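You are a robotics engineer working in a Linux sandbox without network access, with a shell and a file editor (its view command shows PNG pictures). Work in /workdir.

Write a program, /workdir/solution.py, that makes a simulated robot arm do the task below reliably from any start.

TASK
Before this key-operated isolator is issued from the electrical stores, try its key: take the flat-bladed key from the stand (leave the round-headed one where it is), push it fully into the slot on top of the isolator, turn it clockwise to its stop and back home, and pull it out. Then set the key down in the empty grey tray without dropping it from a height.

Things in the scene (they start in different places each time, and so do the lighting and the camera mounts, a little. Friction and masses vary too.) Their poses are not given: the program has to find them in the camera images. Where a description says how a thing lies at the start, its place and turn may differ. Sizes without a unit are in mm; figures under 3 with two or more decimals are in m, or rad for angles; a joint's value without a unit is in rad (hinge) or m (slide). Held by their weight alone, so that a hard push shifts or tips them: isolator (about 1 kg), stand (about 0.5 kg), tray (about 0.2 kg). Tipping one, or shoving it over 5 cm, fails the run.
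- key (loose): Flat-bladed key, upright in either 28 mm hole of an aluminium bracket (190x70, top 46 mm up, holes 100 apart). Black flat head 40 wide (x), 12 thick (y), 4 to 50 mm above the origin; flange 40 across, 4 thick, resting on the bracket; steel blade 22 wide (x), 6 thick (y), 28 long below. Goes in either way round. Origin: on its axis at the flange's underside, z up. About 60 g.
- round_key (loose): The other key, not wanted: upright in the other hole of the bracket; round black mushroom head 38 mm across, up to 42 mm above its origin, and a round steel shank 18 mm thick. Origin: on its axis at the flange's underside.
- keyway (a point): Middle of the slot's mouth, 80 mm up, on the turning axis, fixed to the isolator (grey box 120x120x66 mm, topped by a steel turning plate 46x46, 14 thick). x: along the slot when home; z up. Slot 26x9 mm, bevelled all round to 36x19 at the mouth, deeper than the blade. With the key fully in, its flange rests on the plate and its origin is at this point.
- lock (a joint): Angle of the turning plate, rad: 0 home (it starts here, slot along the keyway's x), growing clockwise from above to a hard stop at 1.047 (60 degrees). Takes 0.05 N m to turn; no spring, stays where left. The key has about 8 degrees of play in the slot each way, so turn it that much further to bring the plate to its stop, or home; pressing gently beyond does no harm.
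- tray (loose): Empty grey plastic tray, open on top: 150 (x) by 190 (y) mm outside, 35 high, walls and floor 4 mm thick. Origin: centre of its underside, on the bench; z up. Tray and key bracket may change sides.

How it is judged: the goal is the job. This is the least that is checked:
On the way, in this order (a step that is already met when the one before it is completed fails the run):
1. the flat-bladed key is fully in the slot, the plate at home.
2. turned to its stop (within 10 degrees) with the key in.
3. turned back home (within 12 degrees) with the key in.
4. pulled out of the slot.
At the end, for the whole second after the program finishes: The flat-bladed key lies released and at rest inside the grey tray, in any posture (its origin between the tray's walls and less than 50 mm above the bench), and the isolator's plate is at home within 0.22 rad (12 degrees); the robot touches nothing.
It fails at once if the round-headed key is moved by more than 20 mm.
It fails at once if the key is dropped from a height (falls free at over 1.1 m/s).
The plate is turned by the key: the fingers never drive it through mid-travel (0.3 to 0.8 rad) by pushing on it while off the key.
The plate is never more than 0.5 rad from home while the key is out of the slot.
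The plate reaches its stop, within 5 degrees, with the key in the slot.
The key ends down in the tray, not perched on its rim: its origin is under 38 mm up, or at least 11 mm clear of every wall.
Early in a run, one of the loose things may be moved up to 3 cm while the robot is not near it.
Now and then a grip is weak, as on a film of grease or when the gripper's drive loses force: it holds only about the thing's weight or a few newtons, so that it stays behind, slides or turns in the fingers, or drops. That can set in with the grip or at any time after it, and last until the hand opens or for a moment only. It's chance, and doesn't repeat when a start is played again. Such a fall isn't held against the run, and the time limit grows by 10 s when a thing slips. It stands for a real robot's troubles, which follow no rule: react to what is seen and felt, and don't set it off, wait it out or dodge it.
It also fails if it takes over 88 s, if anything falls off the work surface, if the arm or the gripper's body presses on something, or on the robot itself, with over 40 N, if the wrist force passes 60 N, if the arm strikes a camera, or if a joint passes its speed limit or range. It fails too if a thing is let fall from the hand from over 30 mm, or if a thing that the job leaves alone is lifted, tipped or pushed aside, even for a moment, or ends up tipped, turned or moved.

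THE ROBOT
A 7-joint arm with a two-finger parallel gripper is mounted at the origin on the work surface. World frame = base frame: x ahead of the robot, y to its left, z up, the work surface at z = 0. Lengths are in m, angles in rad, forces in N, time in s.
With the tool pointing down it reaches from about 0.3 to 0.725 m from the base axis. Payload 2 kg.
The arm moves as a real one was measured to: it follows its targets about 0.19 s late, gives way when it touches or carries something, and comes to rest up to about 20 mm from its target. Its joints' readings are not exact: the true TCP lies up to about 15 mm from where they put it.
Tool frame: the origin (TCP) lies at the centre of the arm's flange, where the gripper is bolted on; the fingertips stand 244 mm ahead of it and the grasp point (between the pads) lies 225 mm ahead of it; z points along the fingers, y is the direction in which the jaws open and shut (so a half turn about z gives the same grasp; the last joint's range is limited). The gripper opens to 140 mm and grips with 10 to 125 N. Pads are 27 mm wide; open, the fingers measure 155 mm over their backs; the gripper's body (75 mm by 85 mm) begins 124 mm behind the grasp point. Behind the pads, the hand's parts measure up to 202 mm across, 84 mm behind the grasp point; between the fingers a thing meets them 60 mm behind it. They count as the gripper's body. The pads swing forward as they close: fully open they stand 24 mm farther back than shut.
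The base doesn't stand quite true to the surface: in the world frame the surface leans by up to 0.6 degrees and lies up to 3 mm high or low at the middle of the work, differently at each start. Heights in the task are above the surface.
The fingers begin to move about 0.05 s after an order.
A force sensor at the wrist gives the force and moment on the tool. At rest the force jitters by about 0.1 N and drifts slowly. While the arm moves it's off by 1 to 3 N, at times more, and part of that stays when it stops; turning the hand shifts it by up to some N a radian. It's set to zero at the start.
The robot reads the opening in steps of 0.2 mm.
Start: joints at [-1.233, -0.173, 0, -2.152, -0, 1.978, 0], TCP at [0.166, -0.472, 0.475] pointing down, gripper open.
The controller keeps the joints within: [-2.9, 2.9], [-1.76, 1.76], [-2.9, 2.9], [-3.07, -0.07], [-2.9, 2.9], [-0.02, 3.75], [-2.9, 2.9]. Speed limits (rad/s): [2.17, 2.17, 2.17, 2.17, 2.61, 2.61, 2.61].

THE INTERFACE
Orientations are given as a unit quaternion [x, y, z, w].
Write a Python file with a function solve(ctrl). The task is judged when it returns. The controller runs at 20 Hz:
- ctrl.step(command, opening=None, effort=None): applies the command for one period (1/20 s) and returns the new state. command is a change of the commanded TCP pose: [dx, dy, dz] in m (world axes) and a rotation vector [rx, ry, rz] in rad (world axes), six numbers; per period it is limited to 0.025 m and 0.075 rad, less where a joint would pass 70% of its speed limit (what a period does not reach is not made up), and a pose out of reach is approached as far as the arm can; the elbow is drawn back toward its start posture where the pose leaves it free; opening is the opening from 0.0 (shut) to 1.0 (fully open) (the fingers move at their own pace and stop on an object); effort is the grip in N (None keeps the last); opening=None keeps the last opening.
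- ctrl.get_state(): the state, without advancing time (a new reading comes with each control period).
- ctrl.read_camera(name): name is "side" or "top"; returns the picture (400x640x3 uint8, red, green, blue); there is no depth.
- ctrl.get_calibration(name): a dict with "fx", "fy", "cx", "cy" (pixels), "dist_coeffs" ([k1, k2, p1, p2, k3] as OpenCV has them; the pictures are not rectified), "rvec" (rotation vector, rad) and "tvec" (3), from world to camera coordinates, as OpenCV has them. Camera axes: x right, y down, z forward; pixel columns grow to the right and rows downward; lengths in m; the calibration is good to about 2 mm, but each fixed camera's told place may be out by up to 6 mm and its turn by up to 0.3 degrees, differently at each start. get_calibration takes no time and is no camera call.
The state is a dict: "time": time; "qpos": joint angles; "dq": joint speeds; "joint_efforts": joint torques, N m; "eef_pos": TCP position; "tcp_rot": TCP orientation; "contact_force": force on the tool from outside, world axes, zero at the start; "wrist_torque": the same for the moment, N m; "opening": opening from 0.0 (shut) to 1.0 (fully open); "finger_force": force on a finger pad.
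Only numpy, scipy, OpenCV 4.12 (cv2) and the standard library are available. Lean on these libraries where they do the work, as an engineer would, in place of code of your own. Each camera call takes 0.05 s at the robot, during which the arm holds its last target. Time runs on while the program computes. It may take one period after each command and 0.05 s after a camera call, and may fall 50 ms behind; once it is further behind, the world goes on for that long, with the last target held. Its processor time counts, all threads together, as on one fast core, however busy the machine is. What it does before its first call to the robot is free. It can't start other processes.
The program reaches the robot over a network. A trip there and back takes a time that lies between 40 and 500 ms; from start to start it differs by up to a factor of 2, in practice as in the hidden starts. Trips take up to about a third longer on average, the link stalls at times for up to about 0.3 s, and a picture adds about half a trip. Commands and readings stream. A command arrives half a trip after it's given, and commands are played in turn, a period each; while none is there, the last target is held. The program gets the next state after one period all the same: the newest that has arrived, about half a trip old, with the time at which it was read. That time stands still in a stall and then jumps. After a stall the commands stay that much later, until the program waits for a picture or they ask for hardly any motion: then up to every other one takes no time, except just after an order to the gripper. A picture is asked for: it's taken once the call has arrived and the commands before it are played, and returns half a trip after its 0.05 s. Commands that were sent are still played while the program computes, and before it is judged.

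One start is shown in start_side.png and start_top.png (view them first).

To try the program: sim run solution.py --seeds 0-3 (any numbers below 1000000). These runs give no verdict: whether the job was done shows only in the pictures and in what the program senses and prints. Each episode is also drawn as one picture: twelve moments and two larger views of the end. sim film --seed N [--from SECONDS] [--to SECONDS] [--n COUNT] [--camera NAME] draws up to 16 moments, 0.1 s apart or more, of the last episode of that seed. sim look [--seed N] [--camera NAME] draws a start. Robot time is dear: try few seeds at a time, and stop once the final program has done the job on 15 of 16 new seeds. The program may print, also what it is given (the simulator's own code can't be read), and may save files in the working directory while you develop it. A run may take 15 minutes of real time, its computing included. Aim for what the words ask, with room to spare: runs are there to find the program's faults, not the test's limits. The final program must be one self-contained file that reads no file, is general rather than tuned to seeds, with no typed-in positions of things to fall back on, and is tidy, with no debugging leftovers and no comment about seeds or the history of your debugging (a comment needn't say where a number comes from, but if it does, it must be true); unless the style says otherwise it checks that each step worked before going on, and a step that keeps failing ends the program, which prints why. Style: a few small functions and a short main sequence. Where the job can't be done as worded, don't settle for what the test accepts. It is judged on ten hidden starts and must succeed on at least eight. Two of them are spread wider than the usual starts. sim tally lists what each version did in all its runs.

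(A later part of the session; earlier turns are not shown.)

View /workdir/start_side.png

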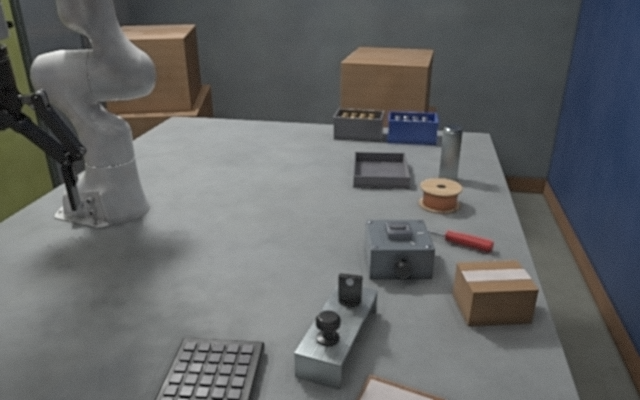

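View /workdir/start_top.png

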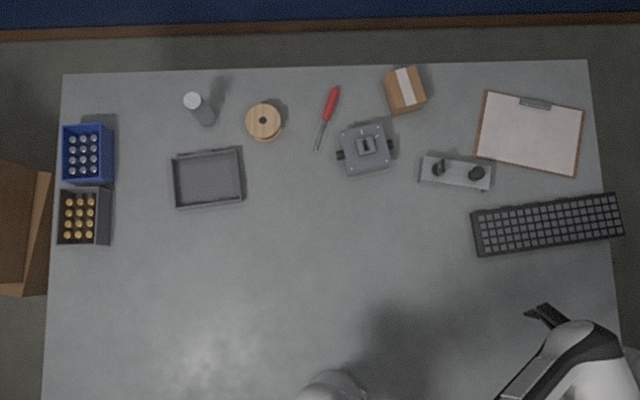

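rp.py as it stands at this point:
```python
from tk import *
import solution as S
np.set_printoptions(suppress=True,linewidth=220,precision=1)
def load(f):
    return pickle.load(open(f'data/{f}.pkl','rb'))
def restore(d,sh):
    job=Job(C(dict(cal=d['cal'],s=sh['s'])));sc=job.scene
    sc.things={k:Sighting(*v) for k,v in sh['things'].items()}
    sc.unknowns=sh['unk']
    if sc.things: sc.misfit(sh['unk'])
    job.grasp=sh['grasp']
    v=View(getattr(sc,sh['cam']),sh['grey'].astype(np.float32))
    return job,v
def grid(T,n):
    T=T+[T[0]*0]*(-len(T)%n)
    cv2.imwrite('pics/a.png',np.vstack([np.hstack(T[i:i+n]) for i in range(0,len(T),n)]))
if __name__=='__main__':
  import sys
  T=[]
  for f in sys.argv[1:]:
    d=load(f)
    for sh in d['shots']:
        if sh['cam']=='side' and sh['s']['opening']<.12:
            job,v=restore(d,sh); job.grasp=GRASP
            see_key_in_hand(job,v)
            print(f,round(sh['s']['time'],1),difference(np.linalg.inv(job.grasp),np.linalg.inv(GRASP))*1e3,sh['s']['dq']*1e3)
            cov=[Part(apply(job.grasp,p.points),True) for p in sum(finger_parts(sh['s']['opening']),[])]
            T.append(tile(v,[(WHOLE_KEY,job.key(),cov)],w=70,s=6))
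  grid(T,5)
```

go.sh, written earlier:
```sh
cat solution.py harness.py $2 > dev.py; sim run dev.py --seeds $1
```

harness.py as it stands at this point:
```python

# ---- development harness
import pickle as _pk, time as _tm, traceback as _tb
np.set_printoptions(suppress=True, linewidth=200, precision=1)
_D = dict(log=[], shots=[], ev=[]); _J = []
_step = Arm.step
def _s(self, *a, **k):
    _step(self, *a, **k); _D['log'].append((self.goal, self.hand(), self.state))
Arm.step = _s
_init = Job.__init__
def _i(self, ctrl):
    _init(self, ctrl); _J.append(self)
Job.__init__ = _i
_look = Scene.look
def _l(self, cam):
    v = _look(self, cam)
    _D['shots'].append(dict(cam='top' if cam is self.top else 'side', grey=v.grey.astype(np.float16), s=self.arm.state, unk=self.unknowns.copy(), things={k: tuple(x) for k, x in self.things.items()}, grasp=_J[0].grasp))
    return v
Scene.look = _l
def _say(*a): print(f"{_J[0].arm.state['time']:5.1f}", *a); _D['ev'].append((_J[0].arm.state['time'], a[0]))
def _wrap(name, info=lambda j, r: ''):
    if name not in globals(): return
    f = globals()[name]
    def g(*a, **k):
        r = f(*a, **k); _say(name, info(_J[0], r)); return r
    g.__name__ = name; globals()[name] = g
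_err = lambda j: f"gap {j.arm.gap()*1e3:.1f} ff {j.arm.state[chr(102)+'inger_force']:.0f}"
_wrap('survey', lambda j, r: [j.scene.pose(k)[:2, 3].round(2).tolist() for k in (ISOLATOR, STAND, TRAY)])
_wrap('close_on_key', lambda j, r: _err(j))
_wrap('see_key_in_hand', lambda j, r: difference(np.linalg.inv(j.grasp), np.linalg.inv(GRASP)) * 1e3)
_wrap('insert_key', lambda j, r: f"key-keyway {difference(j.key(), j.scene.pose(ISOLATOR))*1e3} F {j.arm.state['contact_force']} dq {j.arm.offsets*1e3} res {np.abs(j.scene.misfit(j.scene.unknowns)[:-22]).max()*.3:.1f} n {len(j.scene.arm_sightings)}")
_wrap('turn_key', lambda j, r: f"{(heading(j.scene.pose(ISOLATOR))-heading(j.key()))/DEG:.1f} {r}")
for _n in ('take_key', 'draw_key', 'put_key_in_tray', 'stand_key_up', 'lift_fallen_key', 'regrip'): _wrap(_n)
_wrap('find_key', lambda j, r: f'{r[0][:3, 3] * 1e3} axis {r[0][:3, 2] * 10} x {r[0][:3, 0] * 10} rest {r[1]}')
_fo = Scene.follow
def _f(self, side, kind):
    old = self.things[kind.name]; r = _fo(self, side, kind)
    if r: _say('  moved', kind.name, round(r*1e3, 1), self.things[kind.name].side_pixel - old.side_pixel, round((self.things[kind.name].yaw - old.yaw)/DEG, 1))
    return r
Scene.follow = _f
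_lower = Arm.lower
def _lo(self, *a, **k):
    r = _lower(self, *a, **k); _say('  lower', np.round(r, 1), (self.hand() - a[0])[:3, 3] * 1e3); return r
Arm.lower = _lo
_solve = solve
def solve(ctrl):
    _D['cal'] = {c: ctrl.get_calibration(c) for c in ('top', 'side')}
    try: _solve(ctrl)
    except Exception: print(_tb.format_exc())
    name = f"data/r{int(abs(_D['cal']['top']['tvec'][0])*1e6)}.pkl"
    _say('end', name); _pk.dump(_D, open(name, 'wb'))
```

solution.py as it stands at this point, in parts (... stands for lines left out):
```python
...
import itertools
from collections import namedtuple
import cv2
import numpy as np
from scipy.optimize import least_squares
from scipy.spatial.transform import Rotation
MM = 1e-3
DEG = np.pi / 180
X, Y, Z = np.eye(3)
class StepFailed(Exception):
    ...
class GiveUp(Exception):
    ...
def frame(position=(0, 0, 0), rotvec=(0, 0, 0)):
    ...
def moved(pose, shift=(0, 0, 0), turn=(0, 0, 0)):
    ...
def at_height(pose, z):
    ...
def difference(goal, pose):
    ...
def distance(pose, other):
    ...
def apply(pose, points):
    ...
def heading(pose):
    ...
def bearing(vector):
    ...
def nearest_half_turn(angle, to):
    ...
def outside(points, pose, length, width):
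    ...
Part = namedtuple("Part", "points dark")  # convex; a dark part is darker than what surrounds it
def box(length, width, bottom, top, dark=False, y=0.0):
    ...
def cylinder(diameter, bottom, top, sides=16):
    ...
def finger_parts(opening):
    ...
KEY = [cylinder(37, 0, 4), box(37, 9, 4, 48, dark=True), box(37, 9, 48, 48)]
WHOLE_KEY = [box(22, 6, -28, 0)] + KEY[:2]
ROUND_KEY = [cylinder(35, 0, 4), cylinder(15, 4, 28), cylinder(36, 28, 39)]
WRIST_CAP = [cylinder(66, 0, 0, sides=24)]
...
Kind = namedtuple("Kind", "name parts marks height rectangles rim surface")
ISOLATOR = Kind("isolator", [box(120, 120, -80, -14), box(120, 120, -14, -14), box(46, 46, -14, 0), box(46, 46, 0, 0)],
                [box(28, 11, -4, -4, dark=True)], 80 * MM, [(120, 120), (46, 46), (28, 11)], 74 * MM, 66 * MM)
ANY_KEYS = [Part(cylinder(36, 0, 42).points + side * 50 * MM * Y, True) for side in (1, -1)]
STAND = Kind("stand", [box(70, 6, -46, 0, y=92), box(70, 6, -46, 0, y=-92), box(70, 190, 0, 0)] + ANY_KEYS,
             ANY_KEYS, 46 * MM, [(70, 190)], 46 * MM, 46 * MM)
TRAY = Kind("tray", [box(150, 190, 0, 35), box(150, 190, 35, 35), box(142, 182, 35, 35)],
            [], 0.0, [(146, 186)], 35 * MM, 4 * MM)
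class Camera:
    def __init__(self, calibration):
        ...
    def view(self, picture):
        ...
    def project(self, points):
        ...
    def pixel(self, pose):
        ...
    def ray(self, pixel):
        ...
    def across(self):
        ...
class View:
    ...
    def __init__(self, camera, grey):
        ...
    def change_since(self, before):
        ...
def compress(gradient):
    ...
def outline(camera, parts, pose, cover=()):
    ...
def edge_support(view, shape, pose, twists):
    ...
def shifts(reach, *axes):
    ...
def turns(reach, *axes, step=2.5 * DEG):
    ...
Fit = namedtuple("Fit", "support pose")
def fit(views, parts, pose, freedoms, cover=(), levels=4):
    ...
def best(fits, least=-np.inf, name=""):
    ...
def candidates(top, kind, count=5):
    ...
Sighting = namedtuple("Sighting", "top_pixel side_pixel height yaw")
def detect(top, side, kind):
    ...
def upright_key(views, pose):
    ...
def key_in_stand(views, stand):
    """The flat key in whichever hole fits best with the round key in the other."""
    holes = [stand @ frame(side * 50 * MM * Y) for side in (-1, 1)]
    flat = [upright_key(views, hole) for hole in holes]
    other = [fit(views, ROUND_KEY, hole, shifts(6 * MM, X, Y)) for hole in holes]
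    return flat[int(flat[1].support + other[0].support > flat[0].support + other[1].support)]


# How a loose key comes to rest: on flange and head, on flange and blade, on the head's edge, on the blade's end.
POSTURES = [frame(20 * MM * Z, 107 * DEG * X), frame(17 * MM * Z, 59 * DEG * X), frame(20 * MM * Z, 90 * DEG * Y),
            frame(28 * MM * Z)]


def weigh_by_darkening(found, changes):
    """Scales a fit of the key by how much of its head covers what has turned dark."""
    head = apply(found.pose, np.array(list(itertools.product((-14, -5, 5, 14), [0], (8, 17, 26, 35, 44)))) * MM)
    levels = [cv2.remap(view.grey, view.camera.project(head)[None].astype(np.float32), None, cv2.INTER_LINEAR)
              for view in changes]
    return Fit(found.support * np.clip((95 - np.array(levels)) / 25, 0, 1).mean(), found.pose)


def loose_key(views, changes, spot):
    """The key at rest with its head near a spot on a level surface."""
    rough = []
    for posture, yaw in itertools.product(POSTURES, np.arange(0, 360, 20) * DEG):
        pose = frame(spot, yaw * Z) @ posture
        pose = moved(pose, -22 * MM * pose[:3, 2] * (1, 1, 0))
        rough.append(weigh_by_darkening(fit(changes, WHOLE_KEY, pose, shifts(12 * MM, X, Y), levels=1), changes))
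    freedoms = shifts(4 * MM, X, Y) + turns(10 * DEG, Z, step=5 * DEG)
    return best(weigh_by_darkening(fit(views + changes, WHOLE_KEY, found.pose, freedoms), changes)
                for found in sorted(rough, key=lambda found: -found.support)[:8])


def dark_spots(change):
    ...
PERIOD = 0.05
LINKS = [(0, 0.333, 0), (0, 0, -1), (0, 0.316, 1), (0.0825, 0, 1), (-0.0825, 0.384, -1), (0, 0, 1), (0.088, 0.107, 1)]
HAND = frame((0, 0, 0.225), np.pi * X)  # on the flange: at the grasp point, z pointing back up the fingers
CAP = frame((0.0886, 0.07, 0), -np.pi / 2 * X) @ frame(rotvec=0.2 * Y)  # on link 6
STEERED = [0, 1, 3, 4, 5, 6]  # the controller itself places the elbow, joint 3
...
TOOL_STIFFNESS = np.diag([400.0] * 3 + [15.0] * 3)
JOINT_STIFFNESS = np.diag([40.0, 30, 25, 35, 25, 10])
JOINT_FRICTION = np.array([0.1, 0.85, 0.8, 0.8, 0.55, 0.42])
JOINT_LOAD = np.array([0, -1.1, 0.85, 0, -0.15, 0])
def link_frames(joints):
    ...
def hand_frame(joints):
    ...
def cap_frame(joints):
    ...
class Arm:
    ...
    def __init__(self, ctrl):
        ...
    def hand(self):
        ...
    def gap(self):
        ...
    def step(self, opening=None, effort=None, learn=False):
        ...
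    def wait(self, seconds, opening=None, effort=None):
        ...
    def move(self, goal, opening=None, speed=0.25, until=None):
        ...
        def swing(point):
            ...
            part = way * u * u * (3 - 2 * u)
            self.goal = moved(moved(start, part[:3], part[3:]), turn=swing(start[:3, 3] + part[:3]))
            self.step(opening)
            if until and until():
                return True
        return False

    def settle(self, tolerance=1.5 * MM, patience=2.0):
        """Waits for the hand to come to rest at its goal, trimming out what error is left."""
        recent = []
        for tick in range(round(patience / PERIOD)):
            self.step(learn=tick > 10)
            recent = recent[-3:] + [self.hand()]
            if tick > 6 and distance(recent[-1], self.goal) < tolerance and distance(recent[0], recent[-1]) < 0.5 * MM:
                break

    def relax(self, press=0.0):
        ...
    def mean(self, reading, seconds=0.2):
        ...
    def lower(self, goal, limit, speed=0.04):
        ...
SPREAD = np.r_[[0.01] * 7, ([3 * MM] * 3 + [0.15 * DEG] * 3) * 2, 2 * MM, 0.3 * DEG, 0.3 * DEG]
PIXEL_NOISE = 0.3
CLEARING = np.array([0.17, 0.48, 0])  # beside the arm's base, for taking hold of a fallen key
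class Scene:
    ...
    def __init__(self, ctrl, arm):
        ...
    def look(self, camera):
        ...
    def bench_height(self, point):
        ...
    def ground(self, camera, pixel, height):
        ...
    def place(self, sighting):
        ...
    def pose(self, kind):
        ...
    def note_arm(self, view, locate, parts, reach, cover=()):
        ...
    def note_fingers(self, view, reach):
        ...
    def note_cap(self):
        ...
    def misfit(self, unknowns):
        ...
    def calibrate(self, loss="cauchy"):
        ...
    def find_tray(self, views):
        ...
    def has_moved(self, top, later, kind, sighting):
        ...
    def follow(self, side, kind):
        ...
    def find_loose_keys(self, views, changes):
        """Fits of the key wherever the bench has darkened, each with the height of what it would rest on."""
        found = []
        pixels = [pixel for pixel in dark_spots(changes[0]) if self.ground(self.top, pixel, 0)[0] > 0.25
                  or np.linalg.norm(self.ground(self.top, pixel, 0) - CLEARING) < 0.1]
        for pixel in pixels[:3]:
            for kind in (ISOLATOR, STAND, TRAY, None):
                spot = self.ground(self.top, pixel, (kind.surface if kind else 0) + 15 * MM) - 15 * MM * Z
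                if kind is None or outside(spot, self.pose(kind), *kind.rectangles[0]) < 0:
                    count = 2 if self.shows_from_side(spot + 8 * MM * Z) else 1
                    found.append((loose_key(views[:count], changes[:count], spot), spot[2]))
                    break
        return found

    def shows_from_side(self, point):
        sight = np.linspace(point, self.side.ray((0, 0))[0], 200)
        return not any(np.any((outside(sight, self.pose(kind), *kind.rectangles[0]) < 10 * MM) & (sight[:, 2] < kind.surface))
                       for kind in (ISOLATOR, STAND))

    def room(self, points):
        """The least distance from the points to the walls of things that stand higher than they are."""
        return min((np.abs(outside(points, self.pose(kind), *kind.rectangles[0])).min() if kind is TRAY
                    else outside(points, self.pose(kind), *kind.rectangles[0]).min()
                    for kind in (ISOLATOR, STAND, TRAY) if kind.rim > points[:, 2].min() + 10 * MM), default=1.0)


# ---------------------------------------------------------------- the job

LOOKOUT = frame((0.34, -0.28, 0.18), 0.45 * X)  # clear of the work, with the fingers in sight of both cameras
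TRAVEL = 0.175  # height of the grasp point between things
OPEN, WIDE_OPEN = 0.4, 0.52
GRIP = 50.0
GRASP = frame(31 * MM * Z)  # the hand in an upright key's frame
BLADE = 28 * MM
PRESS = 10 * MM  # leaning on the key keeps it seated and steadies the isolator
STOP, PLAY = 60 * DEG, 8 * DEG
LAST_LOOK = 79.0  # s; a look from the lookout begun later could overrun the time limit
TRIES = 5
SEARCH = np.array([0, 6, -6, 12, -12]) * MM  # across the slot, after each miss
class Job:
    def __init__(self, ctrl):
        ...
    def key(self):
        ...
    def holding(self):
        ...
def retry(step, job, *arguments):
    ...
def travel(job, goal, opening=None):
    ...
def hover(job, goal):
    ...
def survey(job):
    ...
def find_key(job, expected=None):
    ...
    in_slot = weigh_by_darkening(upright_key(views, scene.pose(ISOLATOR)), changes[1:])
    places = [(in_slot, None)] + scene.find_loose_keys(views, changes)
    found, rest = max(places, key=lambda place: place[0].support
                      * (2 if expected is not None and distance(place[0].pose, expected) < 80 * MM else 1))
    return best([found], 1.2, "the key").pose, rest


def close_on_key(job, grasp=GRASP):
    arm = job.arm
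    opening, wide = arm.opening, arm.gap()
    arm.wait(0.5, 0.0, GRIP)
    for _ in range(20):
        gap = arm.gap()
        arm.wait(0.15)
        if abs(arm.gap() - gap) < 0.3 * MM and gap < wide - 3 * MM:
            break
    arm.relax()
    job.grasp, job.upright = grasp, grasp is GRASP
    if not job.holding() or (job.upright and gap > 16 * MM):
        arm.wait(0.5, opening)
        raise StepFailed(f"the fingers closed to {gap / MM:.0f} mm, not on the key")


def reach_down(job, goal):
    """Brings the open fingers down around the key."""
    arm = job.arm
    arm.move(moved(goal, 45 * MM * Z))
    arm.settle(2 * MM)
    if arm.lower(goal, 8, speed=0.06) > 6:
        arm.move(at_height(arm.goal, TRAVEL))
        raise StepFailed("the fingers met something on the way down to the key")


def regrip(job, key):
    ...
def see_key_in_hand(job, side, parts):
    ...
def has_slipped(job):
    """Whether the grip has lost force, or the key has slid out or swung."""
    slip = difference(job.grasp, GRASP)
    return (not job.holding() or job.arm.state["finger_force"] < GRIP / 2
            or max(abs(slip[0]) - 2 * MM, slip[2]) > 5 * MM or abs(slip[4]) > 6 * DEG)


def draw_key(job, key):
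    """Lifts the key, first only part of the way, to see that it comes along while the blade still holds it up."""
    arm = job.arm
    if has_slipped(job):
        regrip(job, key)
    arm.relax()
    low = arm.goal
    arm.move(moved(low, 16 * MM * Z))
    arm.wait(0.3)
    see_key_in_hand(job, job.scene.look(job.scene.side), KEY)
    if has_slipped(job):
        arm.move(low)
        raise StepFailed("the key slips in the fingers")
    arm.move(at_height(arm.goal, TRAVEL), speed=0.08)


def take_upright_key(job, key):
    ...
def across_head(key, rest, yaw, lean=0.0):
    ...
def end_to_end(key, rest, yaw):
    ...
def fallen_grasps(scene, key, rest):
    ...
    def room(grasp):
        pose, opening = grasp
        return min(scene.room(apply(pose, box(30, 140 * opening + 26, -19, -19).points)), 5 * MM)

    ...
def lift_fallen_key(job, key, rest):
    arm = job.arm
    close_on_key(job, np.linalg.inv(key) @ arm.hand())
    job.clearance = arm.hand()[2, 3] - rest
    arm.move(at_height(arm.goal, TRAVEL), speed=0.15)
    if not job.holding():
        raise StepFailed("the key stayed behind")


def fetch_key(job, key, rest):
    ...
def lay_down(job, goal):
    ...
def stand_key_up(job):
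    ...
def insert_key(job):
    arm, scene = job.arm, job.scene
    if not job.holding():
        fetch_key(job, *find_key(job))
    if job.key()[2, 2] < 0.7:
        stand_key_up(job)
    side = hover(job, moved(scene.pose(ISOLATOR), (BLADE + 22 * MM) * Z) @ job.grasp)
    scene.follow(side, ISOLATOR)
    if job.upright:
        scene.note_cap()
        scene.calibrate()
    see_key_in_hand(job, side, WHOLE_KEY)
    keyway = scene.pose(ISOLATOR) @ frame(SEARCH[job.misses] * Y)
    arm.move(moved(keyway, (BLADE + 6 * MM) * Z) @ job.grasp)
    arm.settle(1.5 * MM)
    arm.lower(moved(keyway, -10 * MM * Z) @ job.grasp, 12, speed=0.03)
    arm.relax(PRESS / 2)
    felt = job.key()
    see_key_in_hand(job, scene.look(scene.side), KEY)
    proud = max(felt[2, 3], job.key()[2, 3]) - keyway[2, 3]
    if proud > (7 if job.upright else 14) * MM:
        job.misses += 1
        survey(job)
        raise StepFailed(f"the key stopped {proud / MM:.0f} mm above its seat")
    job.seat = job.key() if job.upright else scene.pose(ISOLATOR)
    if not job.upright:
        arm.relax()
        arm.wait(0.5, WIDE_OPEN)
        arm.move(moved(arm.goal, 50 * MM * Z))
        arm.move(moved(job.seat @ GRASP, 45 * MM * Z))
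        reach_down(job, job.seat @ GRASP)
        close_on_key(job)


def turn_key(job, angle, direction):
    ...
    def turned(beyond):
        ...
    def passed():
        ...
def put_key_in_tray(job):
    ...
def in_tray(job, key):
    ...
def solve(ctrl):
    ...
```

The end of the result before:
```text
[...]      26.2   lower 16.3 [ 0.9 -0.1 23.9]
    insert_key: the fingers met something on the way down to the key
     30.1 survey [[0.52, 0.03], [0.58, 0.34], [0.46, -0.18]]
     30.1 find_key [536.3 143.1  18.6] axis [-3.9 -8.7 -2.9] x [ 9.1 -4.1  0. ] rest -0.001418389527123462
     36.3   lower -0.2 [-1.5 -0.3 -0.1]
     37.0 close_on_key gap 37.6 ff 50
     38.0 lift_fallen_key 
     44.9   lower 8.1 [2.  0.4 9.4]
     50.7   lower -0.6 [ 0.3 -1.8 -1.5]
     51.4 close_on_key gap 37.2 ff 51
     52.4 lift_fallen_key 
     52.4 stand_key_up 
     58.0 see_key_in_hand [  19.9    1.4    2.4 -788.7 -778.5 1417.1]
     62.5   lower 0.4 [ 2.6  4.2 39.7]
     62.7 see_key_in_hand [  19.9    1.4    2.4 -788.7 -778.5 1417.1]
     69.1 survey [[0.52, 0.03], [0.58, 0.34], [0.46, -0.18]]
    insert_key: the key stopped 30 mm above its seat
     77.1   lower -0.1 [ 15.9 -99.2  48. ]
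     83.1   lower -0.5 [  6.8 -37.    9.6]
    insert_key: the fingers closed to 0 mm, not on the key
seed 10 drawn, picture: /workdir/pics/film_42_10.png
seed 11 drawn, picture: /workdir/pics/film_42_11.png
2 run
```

```bash
cd /workdir; sim film --seed 8 --from 51 --to 58.5 --n 12 --camera side; ls -t data/r*.pkl | head -3; python3 -c "
from rp import *
import glob,os
np.set_printoptions(precision=2)
d=load('r6487')
for g,h,s in d['log'][::5]:
    if 51.5<s['time']<56.5: print(round(s['time'],1),(h[:3,3]*1e3).round(),s['contact_force'],round(s['opening']*140,1))
" ; cat > st.py <<'E'

_fin = Arm.step
def _s2(self, *a, **k):
    _fin(self, *a, **k)
    if self.state['time'] > 85 and not _D.get('saved'):
        _D['saved'] = 1; _pk.dump(_D, open(f"data/r{int(abs(_D['cal']['top']['tvec'][0])*1e6)}.pkl", 'wb'))
Arm.step = _s2
E
cat st.py >> harness.py; sim film --seed 11 --from 53 --to 86 --n 16 --camera side
```

```text
picture: /workdir/pics/part_2_8.png
data/r6487.pkl
data/r21573.pkl
data/r1553.pkl
51.7 [533. -87.  51.] [2.94 1.31 0.49] 98.0
51.9 [532. -87.  28.] [ 2.89  0.07 -0.11] 98.0
52.2 [532. -86.  17.] [ 3.13  0.26 -0.22] 98.0
52.4 [532. -86.  17.] [ 2.93  0.38 -0.12] 98.0
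52.7 [536. -90.  20.] [ 2.93 -1.71  6.76] 65.2
52.9 [540. -90.  24.] [ 5.34 -0.19  2.18] 37.8
53.2 [540. -90.  24.] [ 2.71 -1.33  5.81] 37.2
53.4 [540. -90.  24.] [ 2.88 -0.8   6.08] 37.2
53.7 [540. -90.  24.] [ 2.91  0.4  -2.5 ] 36.9
53.9 [541. -89.  40.] [ 2.4  -0.44 -4.34] 36.9
54.2 [545. -89.  92.] [ 3.63  0.5  -3.2 ] 36.9
54.4 [545. -89. 146.] [ 2.85  1.09 -1.87] 36.9
54.7 [543. -89. 175.] [ 2.64  1.36 -2.11] 36.9
54.9 [ 532. -111.  172.] [ 4.04  1.97 -2.44] 36.9
55.2 [ 509. -160.  170.] [ 2.55  0.21 -2.67] 36.9
55.4 [ 488. -201.  172.] [ 1.66 -0.39 -2.64] 36.9
55.7 [ 481. -213.  172.] [ 2.25  0.04 -2.6 ] 36.9
56.4 [ 482. -210.  172.] [ 2.34  0.18 -2.63] 36.9
picture: /workdir/pics/part_3_11.png
```

View /workdir/pics/part_2_8.png

View /workdir/pics/part_3_11.png

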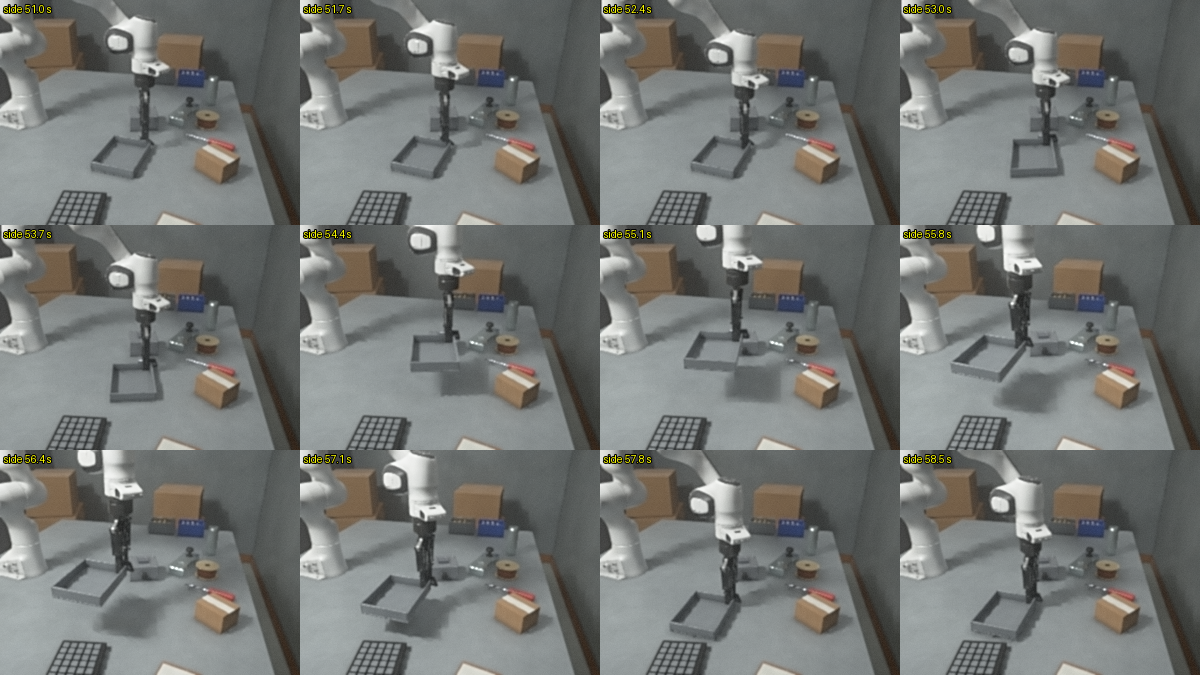

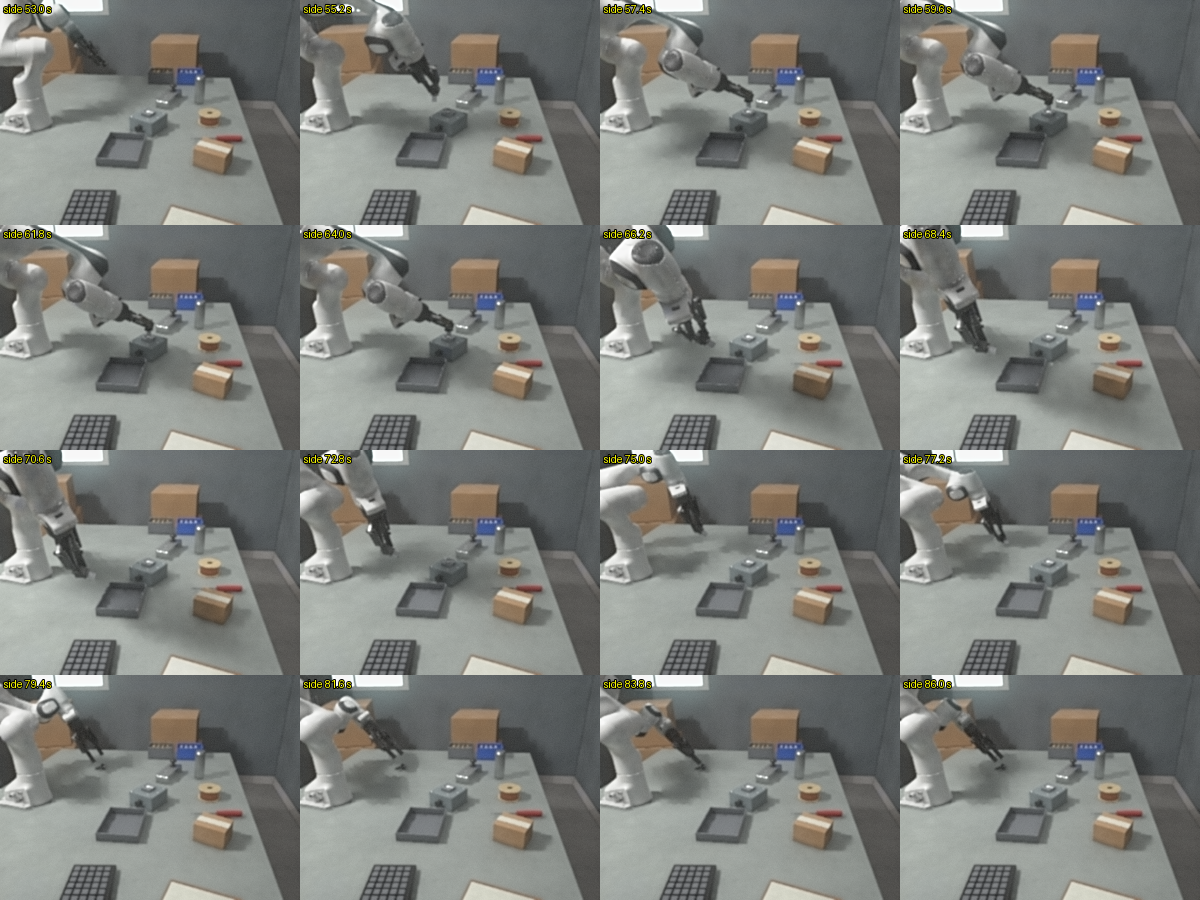

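```bash
cd /workdir; python3 - <<'E'
s=open('solution.py').read()
def rep(a,b):
    global s
    assert s.count(a)>=1,a
    s=s.replace(a,b)
def block(a,b,new):
    global s
    i=s.index(a);j=s.index(b,i+1);s=s[:i]+new+s[j:]
block('    def room(self','# ---------------------------------------------------------------- the job','''    def room(self, points):
        """The least distance from the points to the things that stand higher than they are."""
        return min((outside(points, self.pose(kind), *kind.rectangles[0]).min() for kind in (ISOLATOR, STAND, TRAY)
                    if kind.rim > points[:, 2].min() + 10 * MM), default=1.0)


''')
block('# How a loose key comes','def weigh_by','''# How a fallen key comes to rest: on flange and head, on flange and blade, on the head's edge.
LYING = [frame(20 * MM * Z, 107 * DEG * X), frame(17 * MM * Z, 59 * DEG * X), frame(20 * MM * Z, 90 * DEG * Y)]
ON_BLADE = frame(28 * MM * Z)  # as it may stay when it is set down


''')
rep("def loose_key(views, changes, spot):","def loose_key(views, changes, spot, postures):");rep("product(POSTURES,","product(postures,")
rep("                    found.append((loose_key(views[:count], changes[:count], spot), spot[2]))","""                    postures = LYING + [ON_BLADE] if kind is TRAY else LYING
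                    found.append((loose_key(views[:count], changes[:count], spot, postures), spot[2]))""")
block('    def settle(','    def relax','''    def settle(self, tolerance, patience=1.8):
        """Waits for the hand to come to rest at its goal, trimming out what error is left."""
        recent, ticks = [], 0
        for _ in range(round(2 * patience / PERIOD)):
            self.step(learn=ticks > 10)
            recent, ticks = recent[-3:] + [self.hand()], ticks + 1
            error = distance(recent[-1], self.goal)
            resting = ticks > 7 and distance(recent[0], recent[-1]) < 0.5 * MM
            if resting and error > 15 * MM and ticks > 15:
                # The controller has cut commands short, so its target lies where the arm is.
                self.target, ticks = link_frames(self.state["qpos"])[-1], 0
                self.trim[:] = 0
            elif (resting and error < tolerance) or ticks > patience / PERIOD:
                break

''')
block('def close_on_key','def reach_down','''def close_on_key(job, grasp=GRASP, widths=(12,)):
    """Closes the fingers on one of the key's widths (mm), a second time if the grip has no force."""
    arm = job.arm
    opening, wide = arm.opening, arm.gap()
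    for again in (True, False):
        arm.wait(0.5, 0.0, GRIP)
        for _ in range(20):
            gap = arm.gap()
            arm.wait(0.15)
            if abs(arm.gap() - gap) < 0.3 * MM and gap < wide - 3 * MM:
                break
        if not again or arm.state["finger_force"] > GRIP / 2:
            break
        print("close_on_key: the grip is weak")
        arm.wait(0.7, opening)
    arm.relax()
    job.grasp, job.upright = grasp, grasp is GRASP
    if not any(-4 - width / 10 < gap / MM - width < 4 for width in widths):
        arm.wait(0.5, opening)
        raise StepFailed(f"the fingers closed to {gap / MM:.0f} mm, not on the key")


''')
rep("    close_on_key(job, np.linalg.inv(key) @ arm.hand())","    close_on_key(job, np.linalg.inv(key) @ arm.hand(), (76,) if arm.opening > WIDE_OPEN else (12, 40))")
rep("max(abs(slip[0]) - 2 * MM, slip[2]) > 5 * MM","max(abs(slip[0]), slip[2]) > 8 * MM")
rep('''    low = arm.goal
''','''    low = arm.hand()
''')
rep('''    if has_slipped(job):
        arm.move(low)
        raise StepFailed("the key slips in the fingers")''','''    lag = (arm.hand() - low)[2, 3] - (job.key() - key)[2, 3]
    if lag > 6 * MM or has_slipped(job):
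        arm.move(low)
        regrip(job, key)
        raise StepFailed("the key slipped in the fingers")''')
rep("        job.misses += 1\n        survey(job)\n","        job.misses += 1\n        if job.upright:\n            survey(job)\n")
rep("""        return min(scene.room(apply(pose, box(30, 140 * opening + 26, -19, -19).points)), 5 * MM)""","""        swept = np.vstack([box(30, share * (140 * opening + 26), -19, -19).points for share in (0.3, 0.65, 1)])
        return min(scene.room(apply(pose, swept)), 5 * MM)""")
open('solution.py','w').write(s)
h=open('harness.py').read()
h=h.replace("(self.hand() - a[0])[:3, 3] * 1e3)","(self.hand() - a[0])[:3, 3] * 1e3, self.state['qpos'] if abs(self.state['qpos'][4]) > .4 else '')")
h=h.replace("lambda j, r: difference(np.linalg.inv(j.grasp), np.linalg.inv(GRASP)) * 1e3","lambda j, r: difference(np.linalg.inv(j.grasp), np.linalg.inv(GRASP))[[0,2,4]] * 1e3 if j.upright else ''")
open('harness.py','w').write(h)
E
sh go.sh 10-11 drop1.py
```

```text
seed 10: ran (83.33 s, 2.42 s of it while the program computed)
  peaks (forces smoothed over 0.04 s; joint_speed as a share of its limit): {'wrist_N': 12.4, 'joint_speed': 0.53}
  printed:
      3.3 survey [[0.51, -0.08], [0.43, -0.26], [0.54, 0.22]]
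      3.3 find_key [ 429.3 -306.6   46.2] axis [ 0.  0. 10.] x [ 9.6 -2.7  0. ] rest None
     11.6   lower -0.0 [-2.8  1.8  0.2] 
     12.3 close_on_key gap 10.7 ff 50
     13.3 see_key_in_hand [  3.8 -15.5   0. ]
     16.7 close_on_key gap 10.7 ff 50
     16.7 regrip 
    draw_key: the key slipped in the fingers
     17.6 see_key_in_hand [ 0.5  2.5 -0. ]
     18.6 draw_key 
     20.3 FORCED DROP
    insert_key: forced
     23.7 survey [[0.51, -0.08], [0.43, -0.26], [0.53, 0.23]]
     23.7 find_key [ 543.7 -206.8   20.4] axis [ 8.8 -3.8 -2.9] x [3.9 9.2 0. ] rest 0.00035688398698265067
     29.5   lower -0.5 [-2.6 -1.6  1.8] 
     30.3 close_on_key gap 37.6 ff 50
     31.3 lift_fallen_key 
     39.2   lower 7.8 [ 0.8  2.8 15.3] 
     44.9   lower 1.8 [-0.1 -1.5 -0.9] [ 1.8  0.5 -0.1 -2.  -0.8  2.  -0.6]
     45.7 close_on_key gap 37.2 ff 51
     46.6 lift_fallen_key 
     46.6 stand_key_up 
     51.7 see_key_in_hand 
     55.0   lower 8.9 [ 1.2  2.3 11.8] 
     55.4 see_key_in_hand 
     62.4   lower -0.4 [ 3.5  6.6 -2. ] 
     63.1 close_on_key gap 10.7 ff 52
     63.1 insert_key key-keyway [  3.3   4.4  -1.6 -15.4  13.3  14.1] F [-0.3 -1.  -0.7] dq [ 1.8  2.3  2.1 -9.1 12.9 -4.4 -0. ] res 0.8 n 4
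     67.0 turn_key 71.4 None
     71.1 turn_key -13.2 None
     72.0 see_key_in_hand [-2.8 -2.5  0. ]
     72.5 draw_key 
     76.0   moved tray 3.1 [-1.1 -0.2] 0.0
     76.0 see_key_in_hand [-4.  -0.3 -0. ]
     79.4   lower 4.5 [ 2.1 -0.1 10.6] 
    No time is left to look at the key in the tray.
     81.8 put_key_in_tray 
    Done: the key turned the plate to its stop and back, and is in the tray.
     81.8 end data/r60585.pkl
seed 11: ran (72.43 s, 3.62 s of it while the program computed)
  peaks (forces smoothed over 0.04 s; joint_speed as a share of its limit): {'wrist_N': 17.33, 'joint_speed': 0.49}
  printed:
      3.0 survey [[0.51, 0.05], [0.58, 0.33], [0.45, -0.18]]
      3.0 find_key [561.3 285.8  45.5] axis [ 0.  0. 10.] x [ 9.7 -2.3  0. ] rest None
     11.5   lower -0.3 [0.1 0.6 1. ] 
     12.1 close_on_key gap 10.7 ff 49
     12.9 see_key_in_hand [ 0.2 -0.2  0. ]
     14.0 draw_key 
     15.7 FORCED DROP
    insert_key: forced
     19.4 survey [[0.52, 0.03], [0.58, 0.34], [0.45, -0.18]]
     19.4 find_key [544.4 134.6  15.6] axis [-4.3 -7.4  5.2] x [ 8.7 -5.   0. ] rest -0.0013664501584430416
     25.7   lower 0.4 [-0.7 -0.4  0.7] 
     26.4 close_on_key gap 37.6 ff 49
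     27.4 lift_fallen_key 
     34.0   lower 8.6 [ 1.9 -0.9  9. ] 
     39.7   lower 0.6 [ 0.7 -1.7 -0.5] [ 1.8  0.5 -0.1 -2.  -0.8  2.   2.5]
     40.3 close_on_key gap 38.5 ff 47
     41.3 lift_fallen_key 
     41.3 stand_key_up 
     45.4 see_key_in_hand 
     48.6   lower 17.3 [ 2.5  2.3 28.4] 
     48.9 see_key_in_hand 
    insert_key: the key stopped 18 mm above its seat
     50.5 see_key_in_hand 
     53.6   lower 17.0 [ 2.   2.  28.4] 
     54.1 see_key_in_hand 
    insert_key: the key stopped 18 mm above its seat
     55.6 see_key_in_hand 
     58.7   lower 12.8 [ 1.7 -6.4 20.6] 
     58.9 see_key_in_hand 
     65.1   lower -0.0 [-0.5 -0.7 -1.4] 
    insert_key: the fingers closed to 35 mm, not on the key
     69.8 survey [[0.45, -0.49], [0.58, 0.34], [0.45, -0.18]]
    insert_key: the key is not to be seen
    Stopped: insert_key failed 5 times
     69.8 end data/r36462.pkl
seed 10 drawn, picture: /workdir/pics/film_44_10.png
seed 11 drawn, picture: /workdir/pics/film_44_11.png
2 run
```

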